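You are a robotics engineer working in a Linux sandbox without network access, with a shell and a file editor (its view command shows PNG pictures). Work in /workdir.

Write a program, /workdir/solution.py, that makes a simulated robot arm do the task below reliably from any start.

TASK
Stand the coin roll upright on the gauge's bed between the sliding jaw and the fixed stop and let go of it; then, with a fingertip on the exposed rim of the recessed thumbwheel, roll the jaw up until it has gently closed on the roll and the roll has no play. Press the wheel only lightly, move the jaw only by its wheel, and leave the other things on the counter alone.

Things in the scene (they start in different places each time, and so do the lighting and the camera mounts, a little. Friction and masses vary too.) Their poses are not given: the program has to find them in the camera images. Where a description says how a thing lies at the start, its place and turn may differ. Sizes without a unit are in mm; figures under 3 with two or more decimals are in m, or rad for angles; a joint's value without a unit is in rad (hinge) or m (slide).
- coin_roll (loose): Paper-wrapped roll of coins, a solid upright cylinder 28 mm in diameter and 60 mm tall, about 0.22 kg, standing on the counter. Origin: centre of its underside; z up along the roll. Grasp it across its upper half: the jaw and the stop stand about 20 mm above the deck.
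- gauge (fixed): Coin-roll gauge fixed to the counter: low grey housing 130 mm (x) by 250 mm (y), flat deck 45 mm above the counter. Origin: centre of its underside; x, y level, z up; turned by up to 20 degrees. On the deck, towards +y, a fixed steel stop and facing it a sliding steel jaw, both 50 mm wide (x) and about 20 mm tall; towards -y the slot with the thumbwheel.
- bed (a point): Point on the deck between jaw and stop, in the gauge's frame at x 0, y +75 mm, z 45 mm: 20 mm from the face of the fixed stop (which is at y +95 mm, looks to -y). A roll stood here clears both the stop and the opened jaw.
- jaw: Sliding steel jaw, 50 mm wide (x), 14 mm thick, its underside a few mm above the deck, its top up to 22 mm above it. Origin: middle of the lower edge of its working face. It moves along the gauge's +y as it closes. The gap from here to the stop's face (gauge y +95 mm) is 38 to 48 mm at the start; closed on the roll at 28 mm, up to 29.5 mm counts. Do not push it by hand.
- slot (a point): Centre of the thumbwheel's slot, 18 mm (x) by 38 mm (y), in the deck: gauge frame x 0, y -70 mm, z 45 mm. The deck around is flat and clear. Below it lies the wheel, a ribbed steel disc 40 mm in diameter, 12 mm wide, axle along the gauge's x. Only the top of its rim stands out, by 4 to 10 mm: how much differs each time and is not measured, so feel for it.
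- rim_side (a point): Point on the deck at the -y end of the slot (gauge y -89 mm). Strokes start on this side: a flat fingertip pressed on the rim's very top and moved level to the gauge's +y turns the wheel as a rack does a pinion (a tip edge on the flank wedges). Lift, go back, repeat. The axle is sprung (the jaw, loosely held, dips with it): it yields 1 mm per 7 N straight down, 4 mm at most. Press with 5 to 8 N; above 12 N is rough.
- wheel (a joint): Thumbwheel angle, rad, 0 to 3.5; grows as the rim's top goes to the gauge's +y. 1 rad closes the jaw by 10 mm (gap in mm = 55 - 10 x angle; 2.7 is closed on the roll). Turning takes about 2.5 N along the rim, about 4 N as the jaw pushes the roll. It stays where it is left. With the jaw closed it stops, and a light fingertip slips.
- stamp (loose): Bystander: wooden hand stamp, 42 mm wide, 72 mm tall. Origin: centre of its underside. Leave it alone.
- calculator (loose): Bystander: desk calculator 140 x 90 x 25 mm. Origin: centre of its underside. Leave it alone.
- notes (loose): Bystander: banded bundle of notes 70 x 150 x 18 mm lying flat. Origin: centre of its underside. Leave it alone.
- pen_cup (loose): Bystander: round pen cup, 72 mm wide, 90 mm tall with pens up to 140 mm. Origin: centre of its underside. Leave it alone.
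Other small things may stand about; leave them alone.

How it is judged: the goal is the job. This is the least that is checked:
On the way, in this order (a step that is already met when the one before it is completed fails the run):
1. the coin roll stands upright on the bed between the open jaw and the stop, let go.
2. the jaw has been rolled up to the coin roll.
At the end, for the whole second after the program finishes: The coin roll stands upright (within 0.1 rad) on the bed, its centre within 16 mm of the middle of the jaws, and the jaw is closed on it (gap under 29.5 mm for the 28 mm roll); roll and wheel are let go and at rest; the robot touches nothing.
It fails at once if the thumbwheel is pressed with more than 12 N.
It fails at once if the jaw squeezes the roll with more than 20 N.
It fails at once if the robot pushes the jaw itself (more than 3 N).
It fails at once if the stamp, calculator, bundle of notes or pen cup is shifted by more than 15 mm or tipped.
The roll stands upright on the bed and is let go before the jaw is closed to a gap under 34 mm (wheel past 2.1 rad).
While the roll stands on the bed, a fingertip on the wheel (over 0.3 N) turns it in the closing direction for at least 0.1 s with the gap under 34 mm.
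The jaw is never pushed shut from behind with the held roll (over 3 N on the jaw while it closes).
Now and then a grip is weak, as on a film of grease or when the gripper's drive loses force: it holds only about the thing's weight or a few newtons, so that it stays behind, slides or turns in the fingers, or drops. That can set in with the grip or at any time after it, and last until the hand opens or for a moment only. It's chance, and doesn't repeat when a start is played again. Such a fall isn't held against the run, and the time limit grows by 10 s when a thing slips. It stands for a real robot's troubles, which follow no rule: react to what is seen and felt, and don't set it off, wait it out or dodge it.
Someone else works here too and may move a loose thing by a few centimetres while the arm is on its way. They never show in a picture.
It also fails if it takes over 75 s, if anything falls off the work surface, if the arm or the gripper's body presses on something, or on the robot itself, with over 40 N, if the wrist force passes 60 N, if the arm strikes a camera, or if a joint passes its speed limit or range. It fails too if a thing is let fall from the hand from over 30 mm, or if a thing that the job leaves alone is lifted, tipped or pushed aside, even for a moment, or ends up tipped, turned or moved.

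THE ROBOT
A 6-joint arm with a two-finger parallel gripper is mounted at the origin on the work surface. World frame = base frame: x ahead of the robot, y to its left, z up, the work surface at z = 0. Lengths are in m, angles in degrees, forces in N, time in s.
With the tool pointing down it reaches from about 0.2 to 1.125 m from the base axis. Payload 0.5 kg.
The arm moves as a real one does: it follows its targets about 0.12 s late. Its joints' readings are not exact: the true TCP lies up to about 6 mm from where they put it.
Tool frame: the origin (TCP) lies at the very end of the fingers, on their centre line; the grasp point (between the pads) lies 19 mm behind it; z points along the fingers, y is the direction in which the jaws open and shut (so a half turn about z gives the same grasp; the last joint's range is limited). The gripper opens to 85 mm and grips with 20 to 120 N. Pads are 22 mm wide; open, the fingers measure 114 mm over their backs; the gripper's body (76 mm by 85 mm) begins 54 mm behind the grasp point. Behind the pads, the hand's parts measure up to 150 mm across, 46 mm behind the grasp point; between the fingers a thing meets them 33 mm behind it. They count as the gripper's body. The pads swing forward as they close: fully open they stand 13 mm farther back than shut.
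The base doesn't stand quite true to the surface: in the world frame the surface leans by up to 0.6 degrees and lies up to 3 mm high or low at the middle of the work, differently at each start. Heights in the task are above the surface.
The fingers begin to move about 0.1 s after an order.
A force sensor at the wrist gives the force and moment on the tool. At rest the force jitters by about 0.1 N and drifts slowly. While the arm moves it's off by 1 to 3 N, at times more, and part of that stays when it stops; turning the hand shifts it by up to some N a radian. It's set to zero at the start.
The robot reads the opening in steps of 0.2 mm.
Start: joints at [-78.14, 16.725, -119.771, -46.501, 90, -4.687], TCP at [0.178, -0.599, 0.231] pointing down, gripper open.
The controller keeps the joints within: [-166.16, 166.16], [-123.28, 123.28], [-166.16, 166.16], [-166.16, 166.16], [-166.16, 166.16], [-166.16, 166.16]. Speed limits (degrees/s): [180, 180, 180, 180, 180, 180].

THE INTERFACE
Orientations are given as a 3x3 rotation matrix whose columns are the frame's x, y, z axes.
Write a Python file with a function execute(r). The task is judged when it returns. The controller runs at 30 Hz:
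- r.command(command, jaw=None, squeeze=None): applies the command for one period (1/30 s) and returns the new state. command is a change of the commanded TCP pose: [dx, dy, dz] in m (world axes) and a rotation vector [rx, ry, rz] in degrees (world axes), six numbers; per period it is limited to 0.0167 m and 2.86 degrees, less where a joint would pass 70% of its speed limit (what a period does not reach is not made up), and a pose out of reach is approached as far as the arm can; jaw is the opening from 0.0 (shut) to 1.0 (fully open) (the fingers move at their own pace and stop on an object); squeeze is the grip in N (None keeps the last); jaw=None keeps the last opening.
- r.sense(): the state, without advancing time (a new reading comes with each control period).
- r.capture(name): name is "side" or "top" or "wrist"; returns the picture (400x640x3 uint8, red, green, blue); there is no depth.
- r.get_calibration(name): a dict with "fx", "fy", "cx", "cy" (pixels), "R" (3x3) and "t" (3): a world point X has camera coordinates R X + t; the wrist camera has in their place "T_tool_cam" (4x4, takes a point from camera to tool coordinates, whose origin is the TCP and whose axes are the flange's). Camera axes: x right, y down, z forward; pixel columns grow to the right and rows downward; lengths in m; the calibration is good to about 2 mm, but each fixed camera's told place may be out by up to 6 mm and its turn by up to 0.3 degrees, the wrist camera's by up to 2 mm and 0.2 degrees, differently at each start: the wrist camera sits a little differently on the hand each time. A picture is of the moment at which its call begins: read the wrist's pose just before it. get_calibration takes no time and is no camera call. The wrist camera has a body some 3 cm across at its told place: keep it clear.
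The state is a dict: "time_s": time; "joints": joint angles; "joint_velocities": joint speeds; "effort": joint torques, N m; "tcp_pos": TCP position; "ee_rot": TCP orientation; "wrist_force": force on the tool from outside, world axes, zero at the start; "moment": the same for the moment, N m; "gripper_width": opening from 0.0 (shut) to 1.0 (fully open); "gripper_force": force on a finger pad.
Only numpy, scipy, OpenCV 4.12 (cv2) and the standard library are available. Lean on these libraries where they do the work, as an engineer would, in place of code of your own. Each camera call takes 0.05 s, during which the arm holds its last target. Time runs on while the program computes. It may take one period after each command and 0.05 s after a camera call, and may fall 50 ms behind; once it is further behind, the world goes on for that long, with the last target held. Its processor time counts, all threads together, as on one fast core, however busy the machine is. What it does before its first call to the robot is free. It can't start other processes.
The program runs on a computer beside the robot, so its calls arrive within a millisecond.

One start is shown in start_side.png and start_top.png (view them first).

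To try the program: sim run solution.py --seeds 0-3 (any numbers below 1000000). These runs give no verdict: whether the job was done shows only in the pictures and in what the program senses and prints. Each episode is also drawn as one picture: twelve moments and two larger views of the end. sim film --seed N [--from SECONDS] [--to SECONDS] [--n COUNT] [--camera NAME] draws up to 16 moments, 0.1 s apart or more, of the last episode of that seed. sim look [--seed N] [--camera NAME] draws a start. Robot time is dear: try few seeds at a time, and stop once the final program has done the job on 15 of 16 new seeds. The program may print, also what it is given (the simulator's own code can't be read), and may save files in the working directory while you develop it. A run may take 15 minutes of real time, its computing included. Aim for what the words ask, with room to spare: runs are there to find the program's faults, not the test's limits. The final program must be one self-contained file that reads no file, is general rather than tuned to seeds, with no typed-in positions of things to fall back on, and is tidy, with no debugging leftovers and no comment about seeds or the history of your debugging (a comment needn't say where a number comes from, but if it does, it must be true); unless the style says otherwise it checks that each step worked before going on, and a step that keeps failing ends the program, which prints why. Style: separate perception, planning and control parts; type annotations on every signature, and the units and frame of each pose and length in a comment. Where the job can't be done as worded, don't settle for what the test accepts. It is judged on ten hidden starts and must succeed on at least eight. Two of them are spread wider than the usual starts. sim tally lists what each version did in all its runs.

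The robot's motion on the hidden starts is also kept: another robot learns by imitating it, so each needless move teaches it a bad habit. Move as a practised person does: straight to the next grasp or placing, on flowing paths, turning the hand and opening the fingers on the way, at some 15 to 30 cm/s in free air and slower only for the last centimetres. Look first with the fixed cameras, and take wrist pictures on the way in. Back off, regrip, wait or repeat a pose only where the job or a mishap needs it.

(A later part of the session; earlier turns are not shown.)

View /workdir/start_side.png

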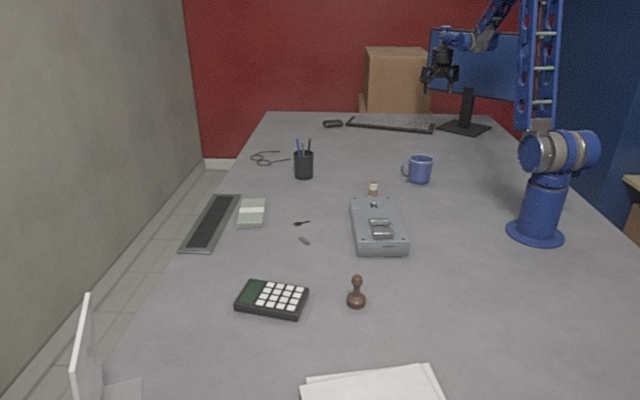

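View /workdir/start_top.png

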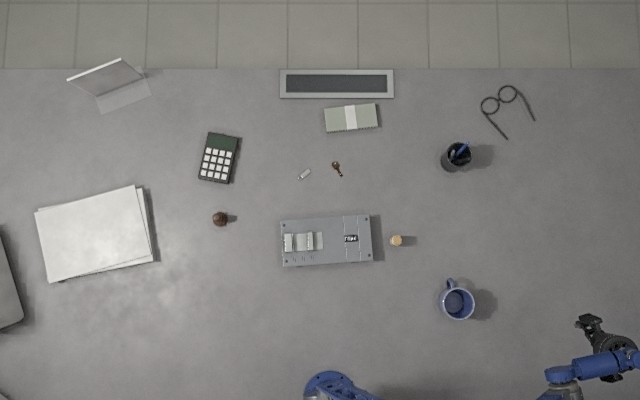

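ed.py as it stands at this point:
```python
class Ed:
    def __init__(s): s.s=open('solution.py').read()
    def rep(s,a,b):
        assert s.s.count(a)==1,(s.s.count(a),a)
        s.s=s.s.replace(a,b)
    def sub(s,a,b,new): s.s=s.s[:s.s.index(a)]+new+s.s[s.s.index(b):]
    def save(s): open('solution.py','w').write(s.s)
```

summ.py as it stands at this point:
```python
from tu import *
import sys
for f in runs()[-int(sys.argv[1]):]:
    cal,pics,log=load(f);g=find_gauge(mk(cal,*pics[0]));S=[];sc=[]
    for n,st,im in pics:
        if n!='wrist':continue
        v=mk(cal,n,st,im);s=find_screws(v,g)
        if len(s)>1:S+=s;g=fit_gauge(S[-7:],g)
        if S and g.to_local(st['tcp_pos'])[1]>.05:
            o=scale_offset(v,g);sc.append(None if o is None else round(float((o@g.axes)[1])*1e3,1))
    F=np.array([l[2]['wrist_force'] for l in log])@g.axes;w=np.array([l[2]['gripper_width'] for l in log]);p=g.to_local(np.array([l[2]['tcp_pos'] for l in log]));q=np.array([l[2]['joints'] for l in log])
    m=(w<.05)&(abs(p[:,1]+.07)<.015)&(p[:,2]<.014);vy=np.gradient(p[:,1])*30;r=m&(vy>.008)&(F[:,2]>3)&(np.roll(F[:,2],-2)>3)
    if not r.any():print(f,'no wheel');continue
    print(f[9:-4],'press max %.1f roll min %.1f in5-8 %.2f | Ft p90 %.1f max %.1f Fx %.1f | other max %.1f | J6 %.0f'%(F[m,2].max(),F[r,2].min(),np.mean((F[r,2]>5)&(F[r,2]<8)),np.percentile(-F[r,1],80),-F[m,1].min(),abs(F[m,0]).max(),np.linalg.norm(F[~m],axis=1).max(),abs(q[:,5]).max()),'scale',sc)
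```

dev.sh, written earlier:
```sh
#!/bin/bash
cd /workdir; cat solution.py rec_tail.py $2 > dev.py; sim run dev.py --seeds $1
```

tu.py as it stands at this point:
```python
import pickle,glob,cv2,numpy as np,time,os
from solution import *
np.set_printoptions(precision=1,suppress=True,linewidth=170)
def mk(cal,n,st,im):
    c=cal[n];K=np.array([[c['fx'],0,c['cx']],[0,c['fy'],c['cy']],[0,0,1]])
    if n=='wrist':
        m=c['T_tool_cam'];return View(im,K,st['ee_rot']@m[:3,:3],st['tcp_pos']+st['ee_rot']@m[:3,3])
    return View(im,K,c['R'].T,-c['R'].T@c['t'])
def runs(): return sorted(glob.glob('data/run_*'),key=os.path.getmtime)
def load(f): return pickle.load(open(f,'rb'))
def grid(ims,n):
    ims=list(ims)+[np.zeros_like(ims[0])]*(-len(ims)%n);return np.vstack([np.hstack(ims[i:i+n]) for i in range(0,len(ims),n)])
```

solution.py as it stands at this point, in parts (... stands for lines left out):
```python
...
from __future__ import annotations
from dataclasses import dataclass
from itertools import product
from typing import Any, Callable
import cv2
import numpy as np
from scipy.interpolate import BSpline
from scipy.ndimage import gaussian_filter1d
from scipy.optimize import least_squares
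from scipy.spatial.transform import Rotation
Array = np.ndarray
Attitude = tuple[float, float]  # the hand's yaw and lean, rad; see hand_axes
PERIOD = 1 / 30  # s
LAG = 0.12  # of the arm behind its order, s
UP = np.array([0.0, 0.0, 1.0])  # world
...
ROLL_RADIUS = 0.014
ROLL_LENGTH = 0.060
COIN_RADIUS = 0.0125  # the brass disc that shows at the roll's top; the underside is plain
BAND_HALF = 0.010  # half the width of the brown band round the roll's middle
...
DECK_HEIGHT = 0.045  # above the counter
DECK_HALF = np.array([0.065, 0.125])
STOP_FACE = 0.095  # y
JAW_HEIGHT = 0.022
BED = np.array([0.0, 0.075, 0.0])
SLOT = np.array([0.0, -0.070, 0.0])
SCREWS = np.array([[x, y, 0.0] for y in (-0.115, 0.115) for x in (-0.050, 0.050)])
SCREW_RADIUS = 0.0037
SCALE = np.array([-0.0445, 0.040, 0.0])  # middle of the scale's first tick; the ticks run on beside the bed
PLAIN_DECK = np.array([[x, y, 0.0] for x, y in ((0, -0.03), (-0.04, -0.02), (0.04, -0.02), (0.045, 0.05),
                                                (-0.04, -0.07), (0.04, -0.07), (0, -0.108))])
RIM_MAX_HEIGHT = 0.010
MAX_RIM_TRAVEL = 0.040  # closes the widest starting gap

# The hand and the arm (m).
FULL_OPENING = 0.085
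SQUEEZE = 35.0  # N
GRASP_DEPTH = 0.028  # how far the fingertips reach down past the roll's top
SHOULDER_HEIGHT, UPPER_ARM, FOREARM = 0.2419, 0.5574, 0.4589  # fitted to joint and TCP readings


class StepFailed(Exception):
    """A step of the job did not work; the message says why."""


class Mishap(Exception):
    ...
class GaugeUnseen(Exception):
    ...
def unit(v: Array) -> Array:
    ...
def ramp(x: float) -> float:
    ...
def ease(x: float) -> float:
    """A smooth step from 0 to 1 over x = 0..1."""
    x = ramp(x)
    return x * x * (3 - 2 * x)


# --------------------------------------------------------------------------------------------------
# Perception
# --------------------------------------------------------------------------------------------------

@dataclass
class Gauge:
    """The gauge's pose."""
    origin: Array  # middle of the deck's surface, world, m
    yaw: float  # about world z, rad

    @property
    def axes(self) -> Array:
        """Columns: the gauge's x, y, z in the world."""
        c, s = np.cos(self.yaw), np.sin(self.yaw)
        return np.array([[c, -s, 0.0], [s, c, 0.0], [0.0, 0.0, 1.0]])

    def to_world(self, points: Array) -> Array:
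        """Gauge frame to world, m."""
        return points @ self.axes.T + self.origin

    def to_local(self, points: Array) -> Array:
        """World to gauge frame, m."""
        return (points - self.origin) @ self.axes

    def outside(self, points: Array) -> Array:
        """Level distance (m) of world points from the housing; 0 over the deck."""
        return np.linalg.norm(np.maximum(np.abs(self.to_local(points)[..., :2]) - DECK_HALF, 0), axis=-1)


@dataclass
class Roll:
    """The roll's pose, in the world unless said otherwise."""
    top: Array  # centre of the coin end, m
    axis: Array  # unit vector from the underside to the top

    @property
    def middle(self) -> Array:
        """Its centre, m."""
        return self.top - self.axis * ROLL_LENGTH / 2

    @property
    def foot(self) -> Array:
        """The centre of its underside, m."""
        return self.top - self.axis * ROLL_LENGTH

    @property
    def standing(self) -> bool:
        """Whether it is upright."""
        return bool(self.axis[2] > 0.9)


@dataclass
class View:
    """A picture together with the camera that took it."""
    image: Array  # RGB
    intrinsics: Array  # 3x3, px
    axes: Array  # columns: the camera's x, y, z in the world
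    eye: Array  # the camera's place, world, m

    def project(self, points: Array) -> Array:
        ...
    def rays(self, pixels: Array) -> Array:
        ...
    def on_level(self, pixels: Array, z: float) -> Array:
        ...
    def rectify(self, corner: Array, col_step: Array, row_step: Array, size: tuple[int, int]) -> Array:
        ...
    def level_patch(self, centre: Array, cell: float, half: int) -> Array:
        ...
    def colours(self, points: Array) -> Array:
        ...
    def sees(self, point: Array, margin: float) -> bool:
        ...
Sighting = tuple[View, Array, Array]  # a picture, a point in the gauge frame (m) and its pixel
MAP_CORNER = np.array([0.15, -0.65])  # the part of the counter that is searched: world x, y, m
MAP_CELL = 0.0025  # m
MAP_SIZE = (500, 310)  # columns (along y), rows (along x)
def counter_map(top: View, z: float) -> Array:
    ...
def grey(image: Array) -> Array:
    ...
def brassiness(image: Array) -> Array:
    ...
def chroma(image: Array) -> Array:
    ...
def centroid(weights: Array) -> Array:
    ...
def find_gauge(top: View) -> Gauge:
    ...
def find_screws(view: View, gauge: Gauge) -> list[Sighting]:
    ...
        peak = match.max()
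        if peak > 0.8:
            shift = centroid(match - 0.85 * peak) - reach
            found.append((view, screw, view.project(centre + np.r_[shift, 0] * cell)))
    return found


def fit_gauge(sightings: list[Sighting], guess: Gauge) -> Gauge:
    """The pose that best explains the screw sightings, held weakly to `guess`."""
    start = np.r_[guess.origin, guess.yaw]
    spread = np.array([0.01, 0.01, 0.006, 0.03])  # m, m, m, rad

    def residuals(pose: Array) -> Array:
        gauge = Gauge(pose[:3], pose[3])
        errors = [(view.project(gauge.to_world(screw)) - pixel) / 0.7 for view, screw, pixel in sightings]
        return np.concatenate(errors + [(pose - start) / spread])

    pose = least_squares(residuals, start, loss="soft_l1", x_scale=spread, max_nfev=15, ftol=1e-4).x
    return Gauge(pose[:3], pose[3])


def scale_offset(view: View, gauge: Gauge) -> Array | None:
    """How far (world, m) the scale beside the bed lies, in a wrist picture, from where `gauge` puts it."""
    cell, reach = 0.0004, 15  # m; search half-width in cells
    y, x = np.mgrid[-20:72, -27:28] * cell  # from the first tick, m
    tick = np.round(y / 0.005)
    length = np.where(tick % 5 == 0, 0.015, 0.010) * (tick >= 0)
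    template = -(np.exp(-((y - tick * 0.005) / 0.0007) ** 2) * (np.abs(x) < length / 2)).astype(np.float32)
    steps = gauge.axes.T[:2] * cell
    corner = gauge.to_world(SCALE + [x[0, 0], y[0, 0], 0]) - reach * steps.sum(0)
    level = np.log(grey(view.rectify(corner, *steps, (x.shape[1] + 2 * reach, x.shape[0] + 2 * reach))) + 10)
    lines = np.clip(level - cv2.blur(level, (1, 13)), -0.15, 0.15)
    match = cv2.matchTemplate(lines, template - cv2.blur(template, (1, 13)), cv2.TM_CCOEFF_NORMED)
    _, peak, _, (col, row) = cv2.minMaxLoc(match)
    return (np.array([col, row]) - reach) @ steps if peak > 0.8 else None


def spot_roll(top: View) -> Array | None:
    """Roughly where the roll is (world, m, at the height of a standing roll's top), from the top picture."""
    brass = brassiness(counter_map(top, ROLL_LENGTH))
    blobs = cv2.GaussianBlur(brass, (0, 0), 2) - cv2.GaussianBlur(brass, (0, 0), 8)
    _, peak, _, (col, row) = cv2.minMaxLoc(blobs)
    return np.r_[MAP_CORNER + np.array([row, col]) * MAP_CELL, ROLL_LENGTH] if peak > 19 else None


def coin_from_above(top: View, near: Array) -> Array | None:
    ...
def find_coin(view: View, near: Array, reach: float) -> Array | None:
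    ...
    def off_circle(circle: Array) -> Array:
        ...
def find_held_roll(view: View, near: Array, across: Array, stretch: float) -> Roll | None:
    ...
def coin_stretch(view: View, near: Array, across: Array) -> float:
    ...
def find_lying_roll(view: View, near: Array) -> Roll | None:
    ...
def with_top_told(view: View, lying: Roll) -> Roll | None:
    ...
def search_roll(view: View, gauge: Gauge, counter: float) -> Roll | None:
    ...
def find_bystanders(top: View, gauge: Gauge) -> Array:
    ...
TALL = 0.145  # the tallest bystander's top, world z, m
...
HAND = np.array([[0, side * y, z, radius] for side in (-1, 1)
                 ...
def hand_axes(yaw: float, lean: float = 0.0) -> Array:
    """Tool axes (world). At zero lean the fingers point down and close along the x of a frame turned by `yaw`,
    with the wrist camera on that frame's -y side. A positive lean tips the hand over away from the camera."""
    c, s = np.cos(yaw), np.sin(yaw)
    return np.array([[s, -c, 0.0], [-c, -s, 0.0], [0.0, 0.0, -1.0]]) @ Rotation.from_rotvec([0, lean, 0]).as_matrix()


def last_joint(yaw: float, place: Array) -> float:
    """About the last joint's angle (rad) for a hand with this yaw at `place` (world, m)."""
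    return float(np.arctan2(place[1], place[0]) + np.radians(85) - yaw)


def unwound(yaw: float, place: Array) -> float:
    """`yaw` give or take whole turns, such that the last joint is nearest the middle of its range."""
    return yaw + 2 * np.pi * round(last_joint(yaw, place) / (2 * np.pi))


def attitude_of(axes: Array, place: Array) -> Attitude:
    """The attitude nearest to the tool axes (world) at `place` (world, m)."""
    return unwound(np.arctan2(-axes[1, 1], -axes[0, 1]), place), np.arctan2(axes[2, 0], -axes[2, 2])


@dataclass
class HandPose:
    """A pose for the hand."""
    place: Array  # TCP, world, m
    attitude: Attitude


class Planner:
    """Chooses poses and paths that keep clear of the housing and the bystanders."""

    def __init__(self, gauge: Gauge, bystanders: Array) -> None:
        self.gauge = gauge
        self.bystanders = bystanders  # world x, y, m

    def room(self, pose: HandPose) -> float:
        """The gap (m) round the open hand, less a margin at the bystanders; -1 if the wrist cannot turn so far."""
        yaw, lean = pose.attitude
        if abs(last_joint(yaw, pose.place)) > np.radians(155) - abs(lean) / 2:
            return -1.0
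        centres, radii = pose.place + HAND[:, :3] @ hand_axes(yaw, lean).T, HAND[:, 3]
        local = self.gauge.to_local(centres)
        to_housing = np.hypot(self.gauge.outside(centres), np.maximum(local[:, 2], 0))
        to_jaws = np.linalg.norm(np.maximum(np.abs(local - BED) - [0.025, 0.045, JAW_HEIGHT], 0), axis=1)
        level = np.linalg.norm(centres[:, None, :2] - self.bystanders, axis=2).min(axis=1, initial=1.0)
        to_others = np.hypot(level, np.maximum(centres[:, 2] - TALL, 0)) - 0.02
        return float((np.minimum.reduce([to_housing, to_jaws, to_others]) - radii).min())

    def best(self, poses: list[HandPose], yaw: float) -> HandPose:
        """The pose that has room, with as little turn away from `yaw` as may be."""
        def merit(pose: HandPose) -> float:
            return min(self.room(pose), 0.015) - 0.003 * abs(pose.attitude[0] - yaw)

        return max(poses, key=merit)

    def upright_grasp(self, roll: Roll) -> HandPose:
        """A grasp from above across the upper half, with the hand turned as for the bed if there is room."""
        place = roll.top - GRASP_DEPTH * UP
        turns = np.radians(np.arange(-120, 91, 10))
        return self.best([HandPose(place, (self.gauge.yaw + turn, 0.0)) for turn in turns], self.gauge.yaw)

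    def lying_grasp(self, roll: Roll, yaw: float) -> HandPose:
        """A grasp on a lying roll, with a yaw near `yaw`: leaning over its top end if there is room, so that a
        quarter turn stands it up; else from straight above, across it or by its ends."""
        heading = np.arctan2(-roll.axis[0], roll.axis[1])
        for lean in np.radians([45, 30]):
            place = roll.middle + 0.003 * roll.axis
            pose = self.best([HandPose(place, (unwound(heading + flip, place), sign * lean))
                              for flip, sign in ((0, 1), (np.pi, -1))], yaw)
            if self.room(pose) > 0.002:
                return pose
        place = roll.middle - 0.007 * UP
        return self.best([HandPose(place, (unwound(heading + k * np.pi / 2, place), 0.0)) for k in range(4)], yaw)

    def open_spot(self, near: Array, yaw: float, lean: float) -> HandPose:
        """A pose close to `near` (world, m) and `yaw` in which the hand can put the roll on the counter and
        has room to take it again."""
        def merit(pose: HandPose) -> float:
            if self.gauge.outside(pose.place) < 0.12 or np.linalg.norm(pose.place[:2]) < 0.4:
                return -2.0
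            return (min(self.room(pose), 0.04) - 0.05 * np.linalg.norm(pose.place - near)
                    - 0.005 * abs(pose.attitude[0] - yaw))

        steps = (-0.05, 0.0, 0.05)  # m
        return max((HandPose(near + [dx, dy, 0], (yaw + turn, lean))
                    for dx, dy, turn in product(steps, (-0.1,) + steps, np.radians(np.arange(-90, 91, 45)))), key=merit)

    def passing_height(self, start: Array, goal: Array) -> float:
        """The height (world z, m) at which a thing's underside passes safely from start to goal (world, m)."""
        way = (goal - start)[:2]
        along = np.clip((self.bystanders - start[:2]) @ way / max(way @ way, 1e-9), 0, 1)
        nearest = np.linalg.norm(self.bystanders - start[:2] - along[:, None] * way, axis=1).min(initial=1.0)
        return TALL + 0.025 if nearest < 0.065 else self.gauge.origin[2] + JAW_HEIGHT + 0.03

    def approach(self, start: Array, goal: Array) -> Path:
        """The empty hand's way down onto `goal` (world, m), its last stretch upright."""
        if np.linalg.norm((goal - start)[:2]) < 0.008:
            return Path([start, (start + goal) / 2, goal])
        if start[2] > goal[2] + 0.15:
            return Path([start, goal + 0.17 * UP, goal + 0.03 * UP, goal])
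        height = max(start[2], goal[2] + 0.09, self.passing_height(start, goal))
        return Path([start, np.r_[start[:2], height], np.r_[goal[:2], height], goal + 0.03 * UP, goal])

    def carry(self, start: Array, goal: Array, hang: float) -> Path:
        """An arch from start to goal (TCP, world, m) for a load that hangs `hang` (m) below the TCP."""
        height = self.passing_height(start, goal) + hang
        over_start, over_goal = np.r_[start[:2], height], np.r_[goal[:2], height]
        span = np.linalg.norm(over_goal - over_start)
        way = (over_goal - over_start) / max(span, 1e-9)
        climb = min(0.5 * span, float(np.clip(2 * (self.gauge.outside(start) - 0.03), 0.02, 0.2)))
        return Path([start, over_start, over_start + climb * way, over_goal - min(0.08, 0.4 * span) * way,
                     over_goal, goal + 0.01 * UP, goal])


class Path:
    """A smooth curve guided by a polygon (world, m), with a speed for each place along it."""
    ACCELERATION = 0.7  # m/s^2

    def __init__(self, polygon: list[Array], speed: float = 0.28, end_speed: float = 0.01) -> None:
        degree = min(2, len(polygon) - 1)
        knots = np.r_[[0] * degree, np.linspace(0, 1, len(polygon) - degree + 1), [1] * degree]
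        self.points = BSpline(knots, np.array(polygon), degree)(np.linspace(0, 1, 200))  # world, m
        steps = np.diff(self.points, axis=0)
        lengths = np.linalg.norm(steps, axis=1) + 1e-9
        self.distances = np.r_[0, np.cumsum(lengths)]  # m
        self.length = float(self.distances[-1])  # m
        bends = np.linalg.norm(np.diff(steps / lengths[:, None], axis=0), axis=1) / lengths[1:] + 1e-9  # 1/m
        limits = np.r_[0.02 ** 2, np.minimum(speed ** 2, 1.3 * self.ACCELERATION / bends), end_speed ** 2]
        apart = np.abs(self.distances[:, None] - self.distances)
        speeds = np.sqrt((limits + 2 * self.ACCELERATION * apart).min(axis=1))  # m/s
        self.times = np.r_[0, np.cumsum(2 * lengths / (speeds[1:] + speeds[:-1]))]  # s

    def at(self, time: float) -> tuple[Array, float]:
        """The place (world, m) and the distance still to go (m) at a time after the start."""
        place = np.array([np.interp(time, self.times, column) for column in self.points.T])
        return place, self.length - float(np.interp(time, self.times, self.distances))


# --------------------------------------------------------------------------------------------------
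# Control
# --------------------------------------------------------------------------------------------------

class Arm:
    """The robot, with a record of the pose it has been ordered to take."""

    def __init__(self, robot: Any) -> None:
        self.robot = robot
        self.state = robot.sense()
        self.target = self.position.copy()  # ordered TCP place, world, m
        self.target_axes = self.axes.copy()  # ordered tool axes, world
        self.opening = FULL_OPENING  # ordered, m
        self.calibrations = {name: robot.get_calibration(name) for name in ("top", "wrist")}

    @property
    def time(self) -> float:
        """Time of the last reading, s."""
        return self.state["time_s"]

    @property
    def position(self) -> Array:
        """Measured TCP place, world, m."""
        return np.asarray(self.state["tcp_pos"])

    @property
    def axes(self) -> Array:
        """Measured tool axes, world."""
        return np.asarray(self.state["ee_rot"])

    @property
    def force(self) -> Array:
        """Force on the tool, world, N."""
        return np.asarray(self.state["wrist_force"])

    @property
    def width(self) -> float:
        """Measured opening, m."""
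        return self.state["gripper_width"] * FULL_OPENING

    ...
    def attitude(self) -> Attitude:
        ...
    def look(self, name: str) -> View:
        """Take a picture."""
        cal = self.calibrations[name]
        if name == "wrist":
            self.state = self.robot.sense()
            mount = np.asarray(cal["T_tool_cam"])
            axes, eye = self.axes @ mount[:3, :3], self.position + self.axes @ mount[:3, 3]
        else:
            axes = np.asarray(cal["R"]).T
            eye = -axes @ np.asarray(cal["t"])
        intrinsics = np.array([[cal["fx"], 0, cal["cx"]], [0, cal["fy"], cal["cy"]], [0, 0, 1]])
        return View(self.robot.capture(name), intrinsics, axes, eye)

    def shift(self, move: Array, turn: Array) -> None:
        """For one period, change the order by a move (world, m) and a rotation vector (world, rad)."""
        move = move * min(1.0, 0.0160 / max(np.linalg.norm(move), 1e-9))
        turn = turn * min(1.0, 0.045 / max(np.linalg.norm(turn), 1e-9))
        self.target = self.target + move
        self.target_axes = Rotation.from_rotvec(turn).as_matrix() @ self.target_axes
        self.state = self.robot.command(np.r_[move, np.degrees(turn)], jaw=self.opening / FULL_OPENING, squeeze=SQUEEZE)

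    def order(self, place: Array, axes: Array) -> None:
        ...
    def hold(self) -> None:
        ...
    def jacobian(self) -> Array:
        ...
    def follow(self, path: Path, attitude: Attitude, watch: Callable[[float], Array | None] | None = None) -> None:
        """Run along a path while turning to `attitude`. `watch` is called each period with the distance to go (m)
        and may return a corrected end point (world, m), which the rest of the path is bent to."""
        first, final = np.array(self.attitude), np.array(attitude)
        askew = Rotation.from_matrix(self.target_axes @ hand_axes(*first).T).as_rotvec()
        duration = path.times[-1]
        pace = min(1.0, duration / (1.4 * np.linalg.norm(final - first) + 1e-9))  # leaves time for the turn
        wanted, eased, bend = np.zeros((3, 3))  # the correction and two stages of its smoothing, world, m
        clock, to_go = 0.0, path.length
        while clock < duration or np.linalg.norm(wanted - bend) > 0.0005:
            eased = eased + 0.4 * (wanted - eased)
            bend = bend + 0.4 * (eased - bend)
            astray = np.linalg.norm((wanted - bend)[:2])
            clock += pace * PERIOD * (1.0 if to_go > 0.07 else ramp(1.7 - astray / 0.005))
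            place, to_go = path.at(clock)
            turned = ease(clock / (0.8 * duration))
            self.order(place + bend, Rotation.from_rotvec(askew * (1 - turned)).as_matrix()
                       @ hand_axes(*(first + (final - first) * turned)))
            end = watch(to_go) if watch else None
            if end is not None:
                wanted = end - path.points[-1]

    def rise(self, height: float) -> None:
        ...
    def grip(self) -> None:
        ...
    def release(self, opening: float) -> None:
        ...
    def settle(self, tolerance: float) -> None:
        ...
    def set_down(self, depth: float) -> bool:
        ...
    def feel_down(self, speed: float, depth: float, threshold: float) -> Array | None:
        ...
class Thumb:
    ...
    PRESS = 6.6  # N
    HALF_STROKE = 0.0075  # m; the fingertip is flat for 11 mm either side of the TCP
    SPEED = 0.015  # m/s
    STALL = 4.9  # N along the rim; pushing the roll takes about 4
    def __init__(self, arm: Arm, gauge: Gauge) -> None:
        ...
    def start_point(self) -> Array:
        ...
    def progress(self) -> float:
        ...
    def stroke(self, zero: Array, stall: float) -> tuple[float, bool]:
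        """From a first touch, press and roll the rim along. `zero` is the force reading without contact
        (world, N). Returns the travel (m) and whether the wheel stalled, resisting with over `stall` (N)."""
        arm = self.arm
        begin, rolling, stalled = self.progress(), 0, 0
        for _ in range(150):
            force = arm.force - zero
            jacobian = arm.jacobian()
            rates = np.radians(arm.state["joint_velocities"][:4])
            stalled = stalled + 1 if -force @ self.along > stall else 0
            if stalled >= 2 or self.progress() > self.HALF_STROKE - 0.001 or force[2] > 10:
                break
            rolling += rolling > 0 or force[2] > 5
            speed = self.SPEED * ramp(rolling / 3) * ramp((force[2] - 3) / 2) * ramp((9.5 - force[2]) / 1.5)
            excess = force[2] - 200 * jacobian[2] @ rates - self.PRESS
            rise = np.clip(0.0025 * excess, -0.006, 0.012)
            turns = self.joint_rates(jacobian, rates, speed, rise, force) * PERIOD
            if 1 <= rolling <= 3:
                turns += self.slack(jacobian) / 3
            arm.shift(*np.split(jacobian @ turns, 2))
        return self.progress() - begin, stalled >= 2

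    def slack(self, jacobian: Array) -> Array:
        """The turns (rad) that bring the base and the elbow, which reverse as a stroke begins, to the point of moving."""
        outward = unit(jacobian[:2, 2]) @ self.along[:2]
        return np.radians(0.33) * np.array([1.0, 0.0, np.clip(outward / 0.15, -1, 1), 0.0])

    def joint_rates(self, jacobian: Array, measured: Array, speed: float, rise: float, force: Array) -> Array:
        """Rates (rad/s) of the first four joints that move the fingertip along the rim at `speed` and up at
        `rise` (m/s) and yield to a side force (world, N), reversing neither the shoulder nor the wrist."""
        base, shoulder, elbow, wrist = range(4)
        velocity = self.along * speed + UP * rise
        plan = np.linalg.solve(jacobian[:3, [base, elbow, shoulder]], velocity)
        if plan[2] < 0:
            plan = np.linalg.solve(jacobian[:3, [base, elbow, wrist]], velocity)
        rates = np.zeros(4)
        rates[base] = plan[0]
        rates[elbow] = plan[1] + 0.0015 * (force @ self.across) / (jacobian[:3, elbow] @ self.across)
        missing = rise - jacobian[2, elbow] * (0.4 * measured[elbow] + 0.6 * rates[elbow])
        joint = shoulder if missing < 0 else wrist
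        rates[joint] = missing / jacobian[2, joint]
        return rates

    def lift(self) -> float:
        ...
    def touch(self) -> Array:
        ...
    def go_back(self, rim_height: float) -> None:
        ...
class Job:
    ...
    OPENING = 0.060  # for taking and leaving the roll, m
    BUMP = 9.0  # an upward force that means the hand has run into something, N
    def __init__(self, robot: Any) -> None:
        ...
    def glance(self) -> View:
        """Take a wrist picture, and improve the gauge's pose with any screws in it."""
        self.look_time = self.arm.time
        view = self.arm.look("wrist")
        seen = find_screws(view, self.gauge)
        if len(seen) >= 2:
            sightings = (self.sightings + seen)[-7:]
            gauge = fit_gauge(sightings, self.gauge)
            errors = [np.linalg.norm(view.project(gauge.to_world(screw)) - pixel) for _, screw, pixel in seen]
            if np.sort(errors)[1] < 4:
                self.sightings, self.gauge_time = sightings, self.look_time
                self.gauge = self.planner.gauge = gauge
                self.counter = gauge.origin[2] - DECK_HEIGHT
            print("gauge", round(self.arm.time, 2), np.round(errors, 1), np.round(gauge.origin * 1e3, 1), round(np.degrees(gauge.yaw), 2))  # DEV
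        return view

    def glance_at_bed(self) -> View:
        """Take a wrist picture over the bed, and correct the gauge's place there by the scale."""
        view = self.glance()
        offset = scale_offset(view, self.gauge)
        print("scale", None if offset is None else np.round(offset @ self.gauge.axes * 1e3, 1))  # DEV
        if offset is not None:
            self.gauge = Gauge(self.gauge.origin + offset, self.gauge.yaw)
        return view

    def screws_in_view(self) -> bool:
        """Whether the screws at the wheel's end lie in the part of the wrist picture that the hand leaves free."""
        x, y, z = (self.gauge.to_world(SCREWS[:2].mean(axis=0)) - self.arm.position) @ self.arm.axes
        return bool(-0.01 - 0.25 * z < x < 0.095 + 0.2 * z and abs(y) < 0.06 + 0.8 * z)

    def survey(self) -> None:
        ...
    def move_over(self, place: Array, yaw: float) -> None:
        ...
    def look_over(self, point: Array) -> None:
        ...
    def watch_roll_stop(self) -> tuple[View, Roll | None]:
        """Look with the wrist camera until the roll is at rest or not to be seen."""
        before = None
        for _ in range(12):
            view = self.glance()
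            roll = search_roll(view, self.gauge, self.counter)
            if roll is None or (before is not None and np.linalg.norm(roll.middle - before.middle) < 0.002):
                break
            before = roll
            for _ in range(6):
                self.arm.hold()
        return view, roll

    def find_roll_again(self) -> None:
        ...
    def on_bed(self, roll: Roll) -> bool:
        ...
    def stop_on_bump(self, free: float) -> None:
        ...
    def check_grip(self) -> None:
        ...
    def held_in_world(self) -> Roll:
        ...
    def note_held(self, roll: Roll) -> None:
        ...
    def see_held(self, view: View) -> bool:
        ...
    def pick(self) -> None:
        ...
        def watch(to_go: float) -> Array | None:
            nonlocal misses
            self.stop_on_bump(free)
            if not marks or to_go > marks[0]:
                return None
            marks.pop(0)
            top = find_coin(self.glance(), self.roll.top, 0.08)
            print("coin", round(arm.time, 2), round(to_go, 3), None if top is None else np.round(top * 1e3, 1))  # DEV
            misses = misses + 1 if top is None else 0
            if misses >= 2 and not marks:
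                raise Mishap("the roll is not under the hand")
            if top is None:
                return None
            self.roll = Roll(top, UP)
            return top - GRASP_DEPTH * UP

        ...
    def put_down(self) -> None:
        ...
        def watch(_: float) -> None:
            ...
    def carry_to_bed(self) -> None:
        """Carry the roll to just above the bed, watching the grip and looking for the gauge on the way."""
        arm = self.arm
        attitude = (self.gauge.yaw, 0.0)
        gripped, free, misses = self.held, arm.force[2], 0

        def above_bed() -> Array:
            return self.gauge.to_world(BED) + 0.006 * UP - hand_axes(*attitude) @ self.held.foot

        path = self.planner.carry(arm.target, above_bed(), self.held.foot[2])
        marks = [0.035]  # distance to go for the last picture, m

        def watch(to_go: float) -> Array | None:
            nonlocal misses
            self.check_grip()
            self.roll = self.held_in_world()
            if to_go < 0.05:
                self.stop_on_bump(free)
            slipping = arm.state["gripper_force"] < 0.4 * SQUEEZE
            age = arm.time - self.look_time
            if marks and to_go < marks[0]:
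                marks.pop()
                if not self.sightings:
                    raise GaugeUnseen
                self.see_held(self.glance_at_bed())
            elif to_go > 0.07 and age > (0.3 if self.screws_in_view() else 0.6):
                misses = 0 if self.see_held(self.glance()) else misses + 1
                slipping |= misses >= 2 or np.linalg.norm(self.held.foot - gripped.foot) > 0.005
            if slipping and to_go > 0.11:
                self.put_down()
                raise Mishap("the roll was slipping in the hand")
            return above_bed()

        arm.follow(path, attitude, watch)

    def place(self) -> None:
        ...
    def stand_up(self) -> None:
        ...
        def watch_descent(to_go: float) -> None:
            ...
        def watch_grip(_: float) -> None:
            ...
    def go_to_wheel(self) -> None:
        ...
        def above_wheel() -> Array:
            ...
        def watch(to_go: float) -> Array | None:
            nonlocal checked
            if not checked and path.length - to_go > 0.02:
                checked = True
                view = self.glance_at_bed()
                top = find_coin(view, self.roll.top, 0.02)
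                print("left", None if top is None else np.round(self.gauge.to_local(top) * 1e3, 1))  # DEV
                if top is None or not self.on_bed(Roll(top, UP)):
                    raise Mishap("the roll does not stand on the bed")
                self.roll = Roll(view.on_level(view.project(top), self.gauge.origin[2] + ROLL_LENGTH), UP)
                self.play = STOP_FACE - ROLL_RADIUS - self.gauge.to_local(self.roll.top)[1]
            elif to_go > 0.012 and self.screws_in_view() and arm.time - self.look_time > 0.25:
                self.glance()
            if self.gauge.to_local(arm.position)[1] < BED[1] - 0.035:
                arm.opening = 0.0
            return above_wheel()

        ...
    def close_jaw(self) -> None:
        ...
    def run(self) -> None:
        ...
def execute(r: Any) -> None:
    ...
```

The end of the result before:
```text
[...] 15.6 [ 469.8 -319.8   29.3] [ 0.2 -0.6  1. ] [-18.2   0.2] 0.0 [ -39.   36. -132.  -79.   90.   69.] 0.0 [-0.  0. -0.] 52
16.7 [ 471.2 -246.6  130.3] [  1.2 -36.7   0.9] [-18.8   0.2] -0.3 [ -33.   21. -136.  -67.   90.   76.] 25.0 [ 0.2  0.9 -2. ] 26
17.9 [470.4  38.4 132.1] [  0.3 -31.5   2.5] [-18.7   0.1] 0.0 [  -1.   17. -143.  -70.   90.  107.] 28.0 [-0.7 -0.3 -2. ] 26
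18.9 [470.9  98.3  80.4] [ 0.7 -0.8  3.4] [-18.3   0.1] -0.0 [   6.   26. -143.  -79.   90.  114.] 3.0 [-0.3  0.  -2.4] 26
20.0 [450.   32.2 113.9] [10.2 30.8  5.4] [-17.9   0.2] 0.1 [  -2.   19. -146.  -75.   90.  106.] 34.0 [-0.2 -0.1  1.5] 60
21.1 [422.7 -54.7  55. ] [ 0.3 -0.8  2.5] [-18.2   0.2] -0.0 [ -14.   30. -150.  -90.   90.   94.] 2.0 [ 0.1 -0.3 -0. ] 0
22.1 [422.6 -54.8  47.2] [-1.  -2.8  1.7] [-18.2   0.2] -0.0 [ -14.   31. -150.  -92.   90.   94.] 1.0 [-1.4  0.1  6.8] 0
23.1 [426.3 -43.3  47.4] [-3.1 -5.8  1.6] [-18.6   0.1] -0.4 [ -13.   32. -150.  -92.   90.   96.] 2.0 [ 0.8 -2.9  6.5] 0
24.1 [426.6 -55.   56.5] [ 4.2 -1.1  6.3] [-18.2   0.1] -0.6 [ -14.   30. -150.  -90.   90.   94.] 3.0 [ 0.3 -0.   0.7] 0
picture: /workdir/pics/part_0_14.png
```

```bash
cd /workdir; python3 - <<'E'
from ed import Ed
e=Ed()
e.rep('''SHOULDER_HEIGHT, UPPER_ARM, FOREARM = 0.2419, 0.5574, 0.4589  # fitted to joint and TCP readings
''','''# The arm's links (m), fitted to its joint and TCP readings.
SHOULDER_HEIGHT, SIDE_OFFSET, UPPER_ARM, FOREARM, WRIST_LINK, HAND_LINK = 0.2419, 0.0511, 0.5574, 0.4589, 0.1466, 0.2115
JOINT_RANGE = np.radians([160, 115, 162, 145, 150, 160])  # the part of each joint's range that is used
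JOINT_SPEED = np.radians(115)  # rad/s; below the speed at which the controller cuts an order short
''')
e.rep("# The hand and the arm (m).","# The hand.")
e.rep("FULL_OPENING = 0.085\n","FULL_OPENING = 0.085  # m\n")
e.rep("past the roll's top\n","past the roll's top, m\n\n")
e.sub("def last_joint(","def attitude_of(",'''def solve_arm(place: Array, axes: Array) -> tuple[Array, Array]:
    """The joint angles (rad) that put the TCP at `place` (world, m) with the tool axes `axes` (world), and
    the place of the forearm's end then (world, m)."""
    fingers = axes[:, 2]
    wrist = place - HAND_LINK * fingers
    base = np.arctan2(wrist[1], wrist[0]) - np.arcsin(min(1.0, SIDE_OFFSET / np.hypot(*wrist[:2])))
    out, side = np.array([np.cos(base), np.sin(base), 0.0]), np.array([-np.sin(base), np.cos(base), 0.0])
    link = unit(np.cross(fingers, side))
    forearm_end = wrist - WRIST_LINK * link
    ahead, above = forearm_end @ out, forearm_end[2] - SHOULDER_HEIGHT
    bend = np.arccos(np.clip((ahead ** 2 + above ** 2 - UPPER_ARM ** 2 - FOREARM ** 2) / (2 * UPPER_ARM * FOREARM), -1, 1))
    shoulder = np.arctan2(ahead, above) - np.arctan2(FOREARM * np.sin(bend), UPPER_ARM + FOREARM * np.cos(bend))
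    return np.array([base, shoulder, -bend, np.arctan2(link @ out, link[2]) - shoulder - bend,
                     np.arccos(-fingers @ side), np.arctan2(axes[:, 1] @ link, axes[:, 0] @ link)]), forearm_end


def unwound(yaw: float, place: Array) -> float:
    """`yaw` give or take whole turns, such that at `place` (world, m) the last joint is within its range."""
    middle = np.arctan2(place[1], place[0]) + np.radians(85)
    return yaw + 2 * np.pi * round((middle - yaw) / (2 * np.pi))


''')
e.sub("    def room(","        local = self",'''    def room(self, pose: HandPose) -> float:
        """The gap (m) round the open hand, less a margin at the bystanders; -1 if the arm cannot take the pose."""
        axes = hand_axes(*pose.attitude)
        joints, forearm_end = solve_arm(pose.place, axes)
        if np.any(np.abs(joints) > JOINT_RANGE) or unwound(pose.attitude[0], pose.place) != pose.attitude[0]:
            return -1.0
        centres, radii = np.vstack([pose.place + HAND[:, :3] @ axes.T, forearm_end]), np.r_[HAND[:, 3], 0.07]
        to_counter = np.where(radii > 0.02, centres[:, 2], 1.0)  # the fingers may reach down to it
''')
e.rep("[to_housing, to_jaws, to_others]","[to_counter, to_housing, to_jaws, to_others]")
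e.rep('''        self.target = self.target + move
''','''        for _ in range(3):
            joints = solve_arm(self.target + move, Rotation.from_rotvec(turn).as_matrix() @ self.target_axes)[0]
            excess = np.abs(joints - self.target_joints).max() / (JOINT_SPEED * PERIOD)
            if excess <= 1:
                break
            move, turn = 0.95 * move / excess, 0.95 * turn / excess
        self.target_joints = joints
        self.target = self.target + move
''')
e.rep('''        self.opening = FULL''','''        self.target_joints = solve_arm(self.target, self.target_axes)[0]  # rad
        self.opening = FULL''')
e.rep('''a rotation vector (world, rad)."""''','''a rotation vector (world, rad). Both are
        kept within what the controller carries out in full, so that the record of the order stays true."""''')
e.rep('''        pace = min(1.0, duration / (1.4 * np.linalg.norm(final - first) + 1e-9))  # leaves time for the turn
''','''
        def axes_at(time: float) -> Array:
            turned = ease(time / (0.8 * duration))
            return Rotation.from_rotvec(askew * (1 - turned)).as_matrix() @ hand_axes(*(first + (final - first) * turned))

        times = np.linspace(0, duration, 16)
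        joints = np.array([solve_arm(path.at(time)[0], axes_at(time))[0] for time in times])
        pace = min(1.0, 0.7 * JOINT_SPEED * times[1] / (np.abs(np.diff(joints, axis=0)).max() + 1e-9))
''')
e.rep('''            turned = ease(clock / (0.8 * duration))
            self.order(place + bend, Rotation.from_rotvec(askew * (1 - turned)).as_matrix()
                       @ hand_axes(*(first + (final - first) * turned)))
''','''            self.order(place + bend, axes_at(clock))
''')
e.rep("np.radians([45, 30])","np.radians([45, 35, 28])")
e.save()
E
python3 - <<'E'
from tu import *
import solution
cal,pics,log=load('data/run_15802478.pkl')
print(max(np.abs(np.degrees(solve_arm(s['tcp_pos'],s['ee_rot'])[0])-s['joints']).max() for c,j,s in log))
src=open('solution.py').read();fn=src[src.index("def scale_offset"):src.index("def spot_roll")]
fs=[]
for n in(72,58,45):
    d=dict(vars(solution));exec(fn.replace("-20:72",f"-20:{n}").replace("    return (np.array([col, row]) - reach) @ steps if peak > 0.8 else None","    return round((row-reach)*.4,1),round(peak,2),round(float(np.delete(match, range(max(row - 5, 0), min(row + 6, 31)), 0).max()),2)"),d);fs.append(d['scale_offset'])
for f in runs():
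    cal,pics,log=load(f);g=find_gauge(mk(cal,*pics[0]));S=[]
    for n,st,im in pics:
        if n!='wrist':continue
        v=mk(cal,n,st,im);s=find_screws(v,g)
        if len(s)>1:S+=s;g=fit_gauge(S[-7:],g)
        if S and g.to_local(st['tcp_pos'])[1]>.04 and st['gripper_force']>10: print(f[9:-4],g.to_local(st['tcp_pos'])*1e3,[k(v,g) for k in fs])
E
```

```text
228.05376177263702
15067461 [-8.5 62.  87. ] [(-0.4, 0.9, 0.75), (-0.4, 0.9, 0.74), (-0.4, 0.91, 0.73)]
15070918 [ 1.  54.1 88.9] [(0.8, 0.88, 0.76), (0.4, 0.88, 0.77), (0.4, 0.89, 0.77)]
15406305 [ 3.7 67.3 81.6] [(0.0, 0.92, 0.75), (0.0, 0.92, 0.76), (0.0, 0.93, 0.74)]
15415495 [-6.5 63.7 76.3] [(-0.8, 0.9, 0.74), (-0.8, 0.9, 0.75), (-0.8, 0.91, 0.76)]
15416506 [-4.8 60.7 78.8] [(0.4, 0.89, 0.73), (0.4, 0.9, 0.73), (0.4, 0.9, 0.71)]
15590861 [-5.  60.  82.7] [(0.4, 0.88, 0.73), (0.4, 0.89, 0.73), (0.4, 0.9, 0.71)]
15592490 [-5.1 58.  84.1] [(0.4, 0.9, 0.77), (0.4, 0.89, 0.77), (0.4, 0.9, 0.76)]
15596506 [ 2.7 57.2 78.8] [(-1.6, 0.67, 0.62), (-1.6, 0.66, 0.62), (-1.6, 0.66, 0.62)]
15600231 [-1.9 64.2 87.2] [(0.4, 0.83, 0.71), (0.4, 0.84, 0.74), (0.4, 0.88, 0.73)]
15727300 [-1.4 62.  80.8] [(-0.4, 0.89, 0.77), (-0.4, 0.9, 0.77), (-0.4, 0.9, 0.77)]
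15759062 [ 2.3 63.2 74.2] [(0.4, 0.88, 0.78), (0.4, 0.89, 0.78), (0.4, 0.9, 0.79)]
15787107 [-3.  66.7 79.7] [(-0.8, 0.84, 0.71), (-0.8, 0.84, 0.7), (-0.8, 0.84, 0.69)]
15802478 [ 2.1 63.  88.2] [(0.0, 0.23, 0.22), (-6.0, 0.27, 0.26), (-6.0, 0.32, 0.29)]
```

```bash
cd /workdir; python3 - <<'E'
from tu import *
cal,pics,log=load('data/run_15802478.pkl')
for c,j,s in log[::150]:print(np.degrees(solve_arm(s['tcp_pos'],s['ee_rot'])[0]),s['joints'])
o=[]
for f in('15596506','15802478'):
    cal,pics,log=load(f'data/run_{f}.pkl');i=max(i for i,p in enumerate(pics) if p[1]['gripper_force']>10)
    o+=[cv2.resize(pics[k][2][130:330,240:460,::-1],None,fx=2.2,fy=2.2,interpolation=cv2.INTER_CUBIC) for k in(i,i+1)]
cv2.imwrite('z.png',grid(o,4))
E
```

View /workdir/z.png

```text
[ -78.1   16.8 -119.9  -46.5   90.     4.7] [ -78.1   16.8 -119.8  -46.5   90.    -4.7]
[ -12.6   18.3 -142.7  -71.1   89.8  -96.2] [ -12.6   18.3 -142.7  -71.1   89.8   96.2]
[ -18.4   34.5 -116.2  -24.7   84.8    7.2] [ -18.4   34.5 -116.2  -24.7   84.8   -7.2]
[ -39.3   36.3 -132.5  -78.8   89.8  -68.9] [ -39.3   36.3 -132.5  -78.8   89.8   68.9]
[ -14.2   29.9 -150.3  -90.1   89.8  -94. ] [ -14.2   29.8 -150.3  -90.1   89.8   94. ]
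[ -12.    31.6 -150.1  -92.2   89.6  -96.6] [ -12.    31.6 -150.1  -92.1   89.6   96.6]
```

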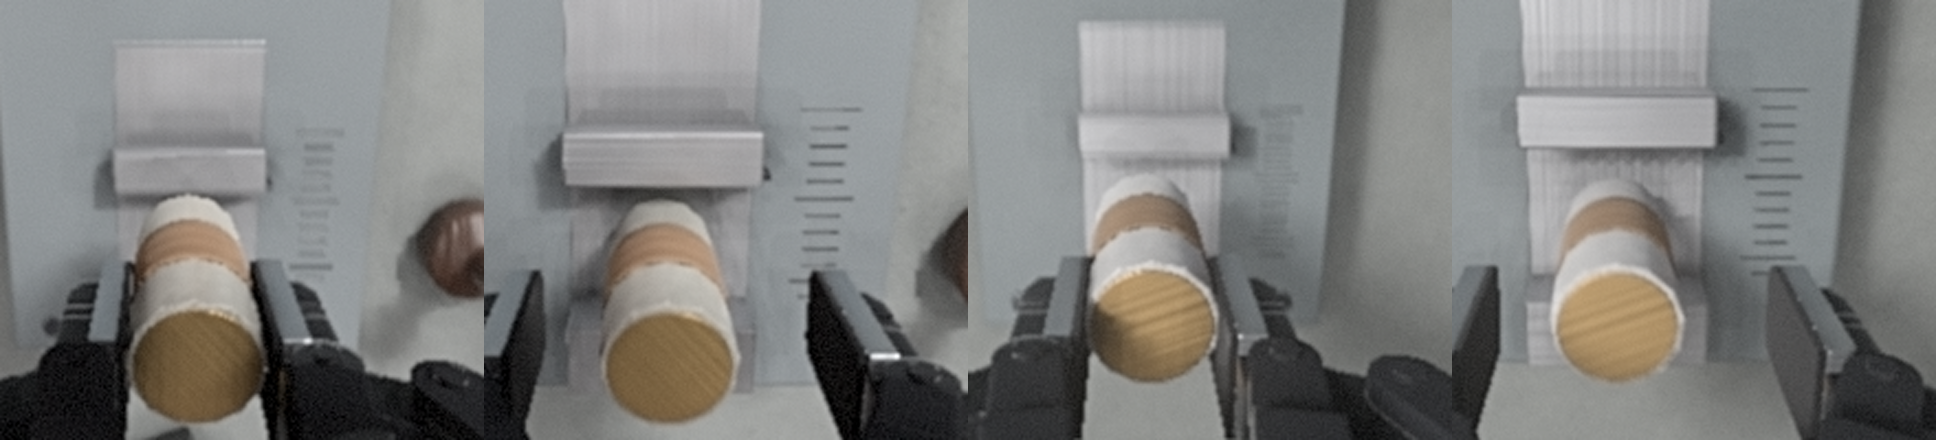

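```bash
cd /workdir; python3 - <<'E'
from ed import Ed
e=Ed()
e.rep("np.arctan2(axes[:, 1] @ link,","np.arctan2(-axes[:, 1] @ link,")
e.rep("    eye: Array  # the camera's place, world, m\n","    eye: Array  # the camera's place, world, m\n    velocity: Array  # the camera's, world, m/s\n")
e.sub("def fit_gauge(","def scale_offset(",'''def fit_gauge(sightings: list[Sighting], guess: Gauge) -> Gauge:
    """The pose that best explains the screw sightings, held weakly to `guess`. Motion blur makes a picture
    trail the camera by some ms, which is fitted too."""
    start = np.r_[guess.origin, guess.yaw, 0.004]
    spread = np.array([0.01, 0.01, 0.006, 0.03, 0.005])  # m, m, m, rad, s

    def residuals(unknowns: Array) -> Array:
        gauge, trail = Gauge(unknowns[:3], unknowns[3]), unknowns[4]
        errors = [(view.project(gauge.to_world(screw) + trail * view.velocity) - pixel) / 0.5
                  for view, screw, pixel in sightings]
        return np.concatenate(errors + [(unknowns - start) / spread])

    best = least_squares(residuals, start, loss="soft_l1", x_scale=spread, max_nfev=15, ftol=1e-4).x
    return Gauge(best[:3], best[3])


''')
e.rep("if np.sort(errors)[1] < 4:","if np.sort(errors)[1] < 8:")
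e.rep("intrinsics, axes, eye)","intrinsics, axes, eye, velocity)")
e.rep('''self.position + self.axes @ mount[:3, 3]
''','''self.position + self.axes @ mount[:3, 3]
            velocity = self.jacobian()[:3] @ self.joint_rates
''')
e.rep('''            eye = -axes @ np.asarray(cal["t"])
''','''            eye, velocity = -axes @ np.asarray(cal["t"]), np.zeros(3)
''')
e.rep('''    @property
    def width(''','''    @property
    def joint_rates(self) -> Array:
        """Measured speeds of the first four joints, rad/s."""
        return np.radians(self.state["joint_velocities"][:4])

    @property
    def width(''')
e.rep('''            rates = np.radians(arm.state["joint_velocities"][:4])
''','')
e.rep("jacobian[2] @ rates - self","jacobian[2] @ arm.joint_rates - self")
e.rep("self.joint_rates(jacobian, rates, speed","self.rates_for(jacobian, speed")
e.rep("def joint_rates(self, jacobian: Array, measured: Array,","def rates_for(self, jacobian: Array,")
e.rep("0.4 * measured[elbow]","0.4 * self.arm.joint_rates[elbow]")
e.rep("-20:72","-20:58")
e.sub("    def glance_at_bed(","    def screws_in_view",'''    def read_scale(self, view: View) -> bool:
        """Correct the gauge's place by the scale in a wrist picture over the bed. Returns whether it shows."""
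        offset = scale_offset(view, self.gauge)
        print("scale", None if offset is None else np.round(offset @ self.gauge.axes * 1e3, 1))  # DEV
        if offset is not None:
            self.gauge = Gauge(self.gauge.origin + offset, self.gauge.yaw)
        return offset is not None

''')
e.rep('''                view = self.glance_at_bed()
''','''                view = self.glance()
                self.read_scale(view)
''')
e.rep("marks = [0.035]  # distance to go for the last picture, m","marks = [0.035, 0.02]  # distances to go for a picture of the bed and, if that is blurred, another, m")
e.rep('''                marks.pop()
''','''                marks.pop(0)
''')
e.rep('''                self.see_held(self.glance_at_bed())
''','''                view = self.glance()
                self.see_held(view)
                if self.read_scale(view):
                    marks.clear()
''')
e.save()
t=open('tu.py').read()
t=t.replace("m=c['T_tool_cam'];return View(im,K,st['ee_rot']@m[:3,:3],st['tcp_pos']+st['ee_rot']@m[:3,3])","m=c['T_tool_cam'];a=Arm.__new__(Arm);a.state=st;return View(im,K,st['ee_rot']@m[:3,:3],st['tcp_pos']+st['ee_rot']@m[:3,3],a.jacobian()[:3]@a.joint_rates)").replace("-c['R'].T@c['t'])","-c['R'].T@c['t'],np.zeros(3))")
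open('tu.py','w').write(t)
E
cat > tt.sh <<'E'
(echo DIST=$2; cat tamper_tail.py) > tt.py; ./dev.sh $1 tt.py | grep -v "^ *gauge\|held\|touch\|drawn\|coin "
E
python3 summ.py 17 | cut -c1-9,70-; bash tt.sh 13,14 0.06; bash tt.sh 17,18 0.27
```

```text
15067461 x 5.1 | other max 12.4 | J6 81 scale [-0.4, -0.4, -0.4]
15070918 x 4.6 | other max 5.6 | J6 121 scale [1.2, 1.2, 1.2]
data/run_
data/run_
15406305 x 3.5 | other max 10.6 | J6 106 scale [1.2, 1.2]
15415495 x 4.9 | other max 16.5 | J6 106 scale [-0.0, -0.4]
15416506 x 5.8 | other max 20.6 | J6 99 scale [1.6, 1.2]
data/run_
15590861 x 5.7 | other max 9.4 | J6 99 scale [1.6, 1.6]
15592490 x 3.6 | other max 8.5 | J6 109 scale [1.6, 1.6]
15596506 x 4.1 | other max 7.0 | J6 124 scale [None, -0.0]
15600231 x 5.6 | other max 13.0 | J6 73 scale [0.4, None]
15727300 x 3.6 | other max 15.0 | J6 105 scale [-0.0, 0.0]
15759062 Fx 8.3 | other max 22.1 | J6 100 scale [1.2, 1.2]
data/run_
15787107 x 4.0 | other max 9.0 | J6 111 scale [-0.4, -0.8]
15802478 x 2.9 | other max 12.5 | J6 114 scale [None, -0.4]
seed 13: ran (29.38 s)
  peaks (forces smoothed over 0.04 s; joint_speed as a share of its limit): {'wrist_N': 8.16, 'joint_speed': 0.46}; upsets: ['coin_roll was moved 32 mm at 1.2 s']
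  printed:
    TAMPER 3.9 [ 0.53795697 -0.3997611   0.1265568 ]
    At 4.3 s the roll is not in the hand; looking for the roll.
    search 4.73 None
    search 5.83 (array([ 502.8, -283.3,   16.3]), array([ 0.6, -0.8,  0. ]))
    search 6.83 (array([ 502.9, -283.9,   16.3]), array([ 0.61, -0.79,  0.  ]))
    lying grasp [37.63576602 35.        ] False 0.03994072883221389
    drop [ 0.565 -0.422  0.044] [ 37.63576602 -55.        ] 0.042050019008629404
    scale [-0.   1.2  0. ]
    set 20.75 True [ 1.2 73.9  5.6]
    scale [0. 0. 0.]
    left [ 1.9 70.8 67.2]
    stroke 25.28 15.0 False pushed 2.6 of 5.2 False False False
    stroke 27.57 6.5 True pushed 5.5 of 5.2 False False True
    The jaw is closed on the roll.
    /workdir/data/run_15925682.pkl
seed 14: ran (32.27 s)
  peaks (forces smoothed over 0.04 s; joint_speed as a share of its limit): {'wrist_N': 8.58, 'joint_speed': 0.45}
  printed:
    TAMPER 4.3 [ 0.48999482 -0.14769862  0.11953839]
    At 4.7 s the roll is not in the hand; looking for the roll.
    search 5.13 None
    search 6.27 (array([477.2, -57.2,  13.4]), array([ 0.71, -0.7 ,  0.  ]))
    search 7.3 (array([477.5, -58.1,  14.3]), array([ 0.72, -0.69,  0.  ]))
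    lying grasp [45.97942913 28.        ] False 0.05213973590907326
    drop [ 0.418 -0.153  0.042] [ 45.97942913 -62.        ] 0.020363820830052302
    scale [ 1.2 -1.2  0. ]
    set 20.98 True [ 1.3 74.2 -0.8]
    scale [0.4 0.  0. ]
    left [ 0.3 76.  57.2]
    stroke 25.42 15.4 False pushed -0.0 of 6.9 False False False
    stroke 28.4 14.8 False pushed 6.3 of 6.9 False False False
    stroke 30.45 0.3 True pushed 6.3 of 6.9 False False True
    The jaw is closed on the roll.
    /workdir/data/run_15924995.pkl
2 run
seed 17: ran (47.37 s)
  peaks (forces smoothed over 0.04 s; joint_speed as a share of its limit): {'wrist_N': 28.49, 'joint_speed': 0.46}
  printed:
    TAMPER 4.8667 [ 0.50257657 -0.02037532  0.13121066]
    At 5.3 s the roll is not in the hand; looking for the roll.
    search 5.9 (array([468.1,  54.6,  60. ]), array([ 0.7 , -0.71,  0.  ]))
    search 6.93 (array([467.8,  54.1,  60.3]), array([ 0.69, -0.72,  0.  ]))
    lying grasp [-46.1095771   0.       ] True 0.005999999999999981
    drop [ 0.483 -0.275  0.016] [-46.1095771   0.       ] 0.0623052547283884
    search 13.67 (array([ 482.7, -277.6,   15.3]), array([ 0.68, -0.73,  0.  ]))
    search 15.23 (array([ 485.2, -278.7,   15.3]), array([ 0.69, -0.72,  0.  ]))
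    lying grasp [43.70157468 35.        ] False 0.036256005751378995
    drop [ 0.433 -0.275  0.043] [ 43.70157468 -55.        ] 0.041071129760624596
    At 18.4 s the roll is not in the hand; looking for the roll.
    search 18.78 None
    search 21.25 (array([ 478.4, -281.7,   15.3]), array([ 0.69, -0.73,  0.  ]))
    search 22.62 (array([ 478.9, -283.5,   15.3]), array([ 0.68, -0.74,  0.  ]))
    lying grasp [42.47709864 35.        ] False 0.03640934592152327
    drop [ 0.433 -0.275  0.043] [ 42.47709864 -55.        ] 0.041071129760624596
    At 34.3 s the roll was slipping in the hand; looking for the roll.
    search 34.83 (array([ 433.4, -275.8,   32.4]), array([0., 0., 1.]))
    scale [-0.4 -0.   0. ]
    set 38.4 True [ 1.3 74.5  1.5]
    scale [0. 0. 0.]
    left [ 1.2 73.  64.1]
    stroke 43.07 15.1 False pushed 0.8 of 5.5 False False False
    stroke 45.55 9.9 True pushed 5.3 of 5.5 False False True
    The jaw is closed on the roll.
    /workdir/data/run_15987233.pkl
seed 18: ran (40.42 s)
  peaks (forces smoothed over 0.04 s; joint_speed as a share of its limit): {'wrist_N': 9.72, 'joint_speed': 0.46}; upsets: ['coin_roll was moved 35 mm at 1.5 s']
  printed:
    TAMPER 4.8333 [ 0.46166565 -0.001946    0.12846072]
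    scale [-0.4  0.4  0. ]
    At 5.3 s the roll is not in the hand; looking for the roll.
    search 5.83 (array([430. ,  53.9,  58.5]), array([ 0.85, -0.52,  0.  ]))
    search 7.23 (array([429.6,  52.5,  58.5]), array([ 0.78, -0.63,  0.  ]))
    lying grasp [-38.80616894   0.        ] True -0.012
    drop [ 0.472 -0.33   0.014] [-38.80616894   0.        ] 0.0381957587847087
    search 14.1 (array([ 473.4, -330.8,   13.5]), array([ 0.79, -0.62,  0.  ]))
    search 15.73 (array([ 474.2, -331.1,   14.1]), array([ 0.77, -0.64,  0.  ]))
    lying grasp [50.47629765 35.        ] False 0.022016198552951685
    drop [ 0.422 -0.38   0.042] [ 50.47629765 -55.        ] 0.03985022117345163
    scale [0.  0.4 0. ]
    set 29.65 True [ 1.2 74.3  2.3]
    scale [-0.8 -0.4  0. ]
    left [ 1.4 74.  63.2]
    stroke 34.03 14.8 False pushed -0.1 of 4.8 False False False
    stroke 36.82 15.0 False pushed 5.2 of 4.8 False False False
    stroke 38.6 0.7 True pushed 5.1 of 4.8 False False True
    The jaw is closed on the roll.
    /workdir/data/run_15975568.pkl
2 run
```

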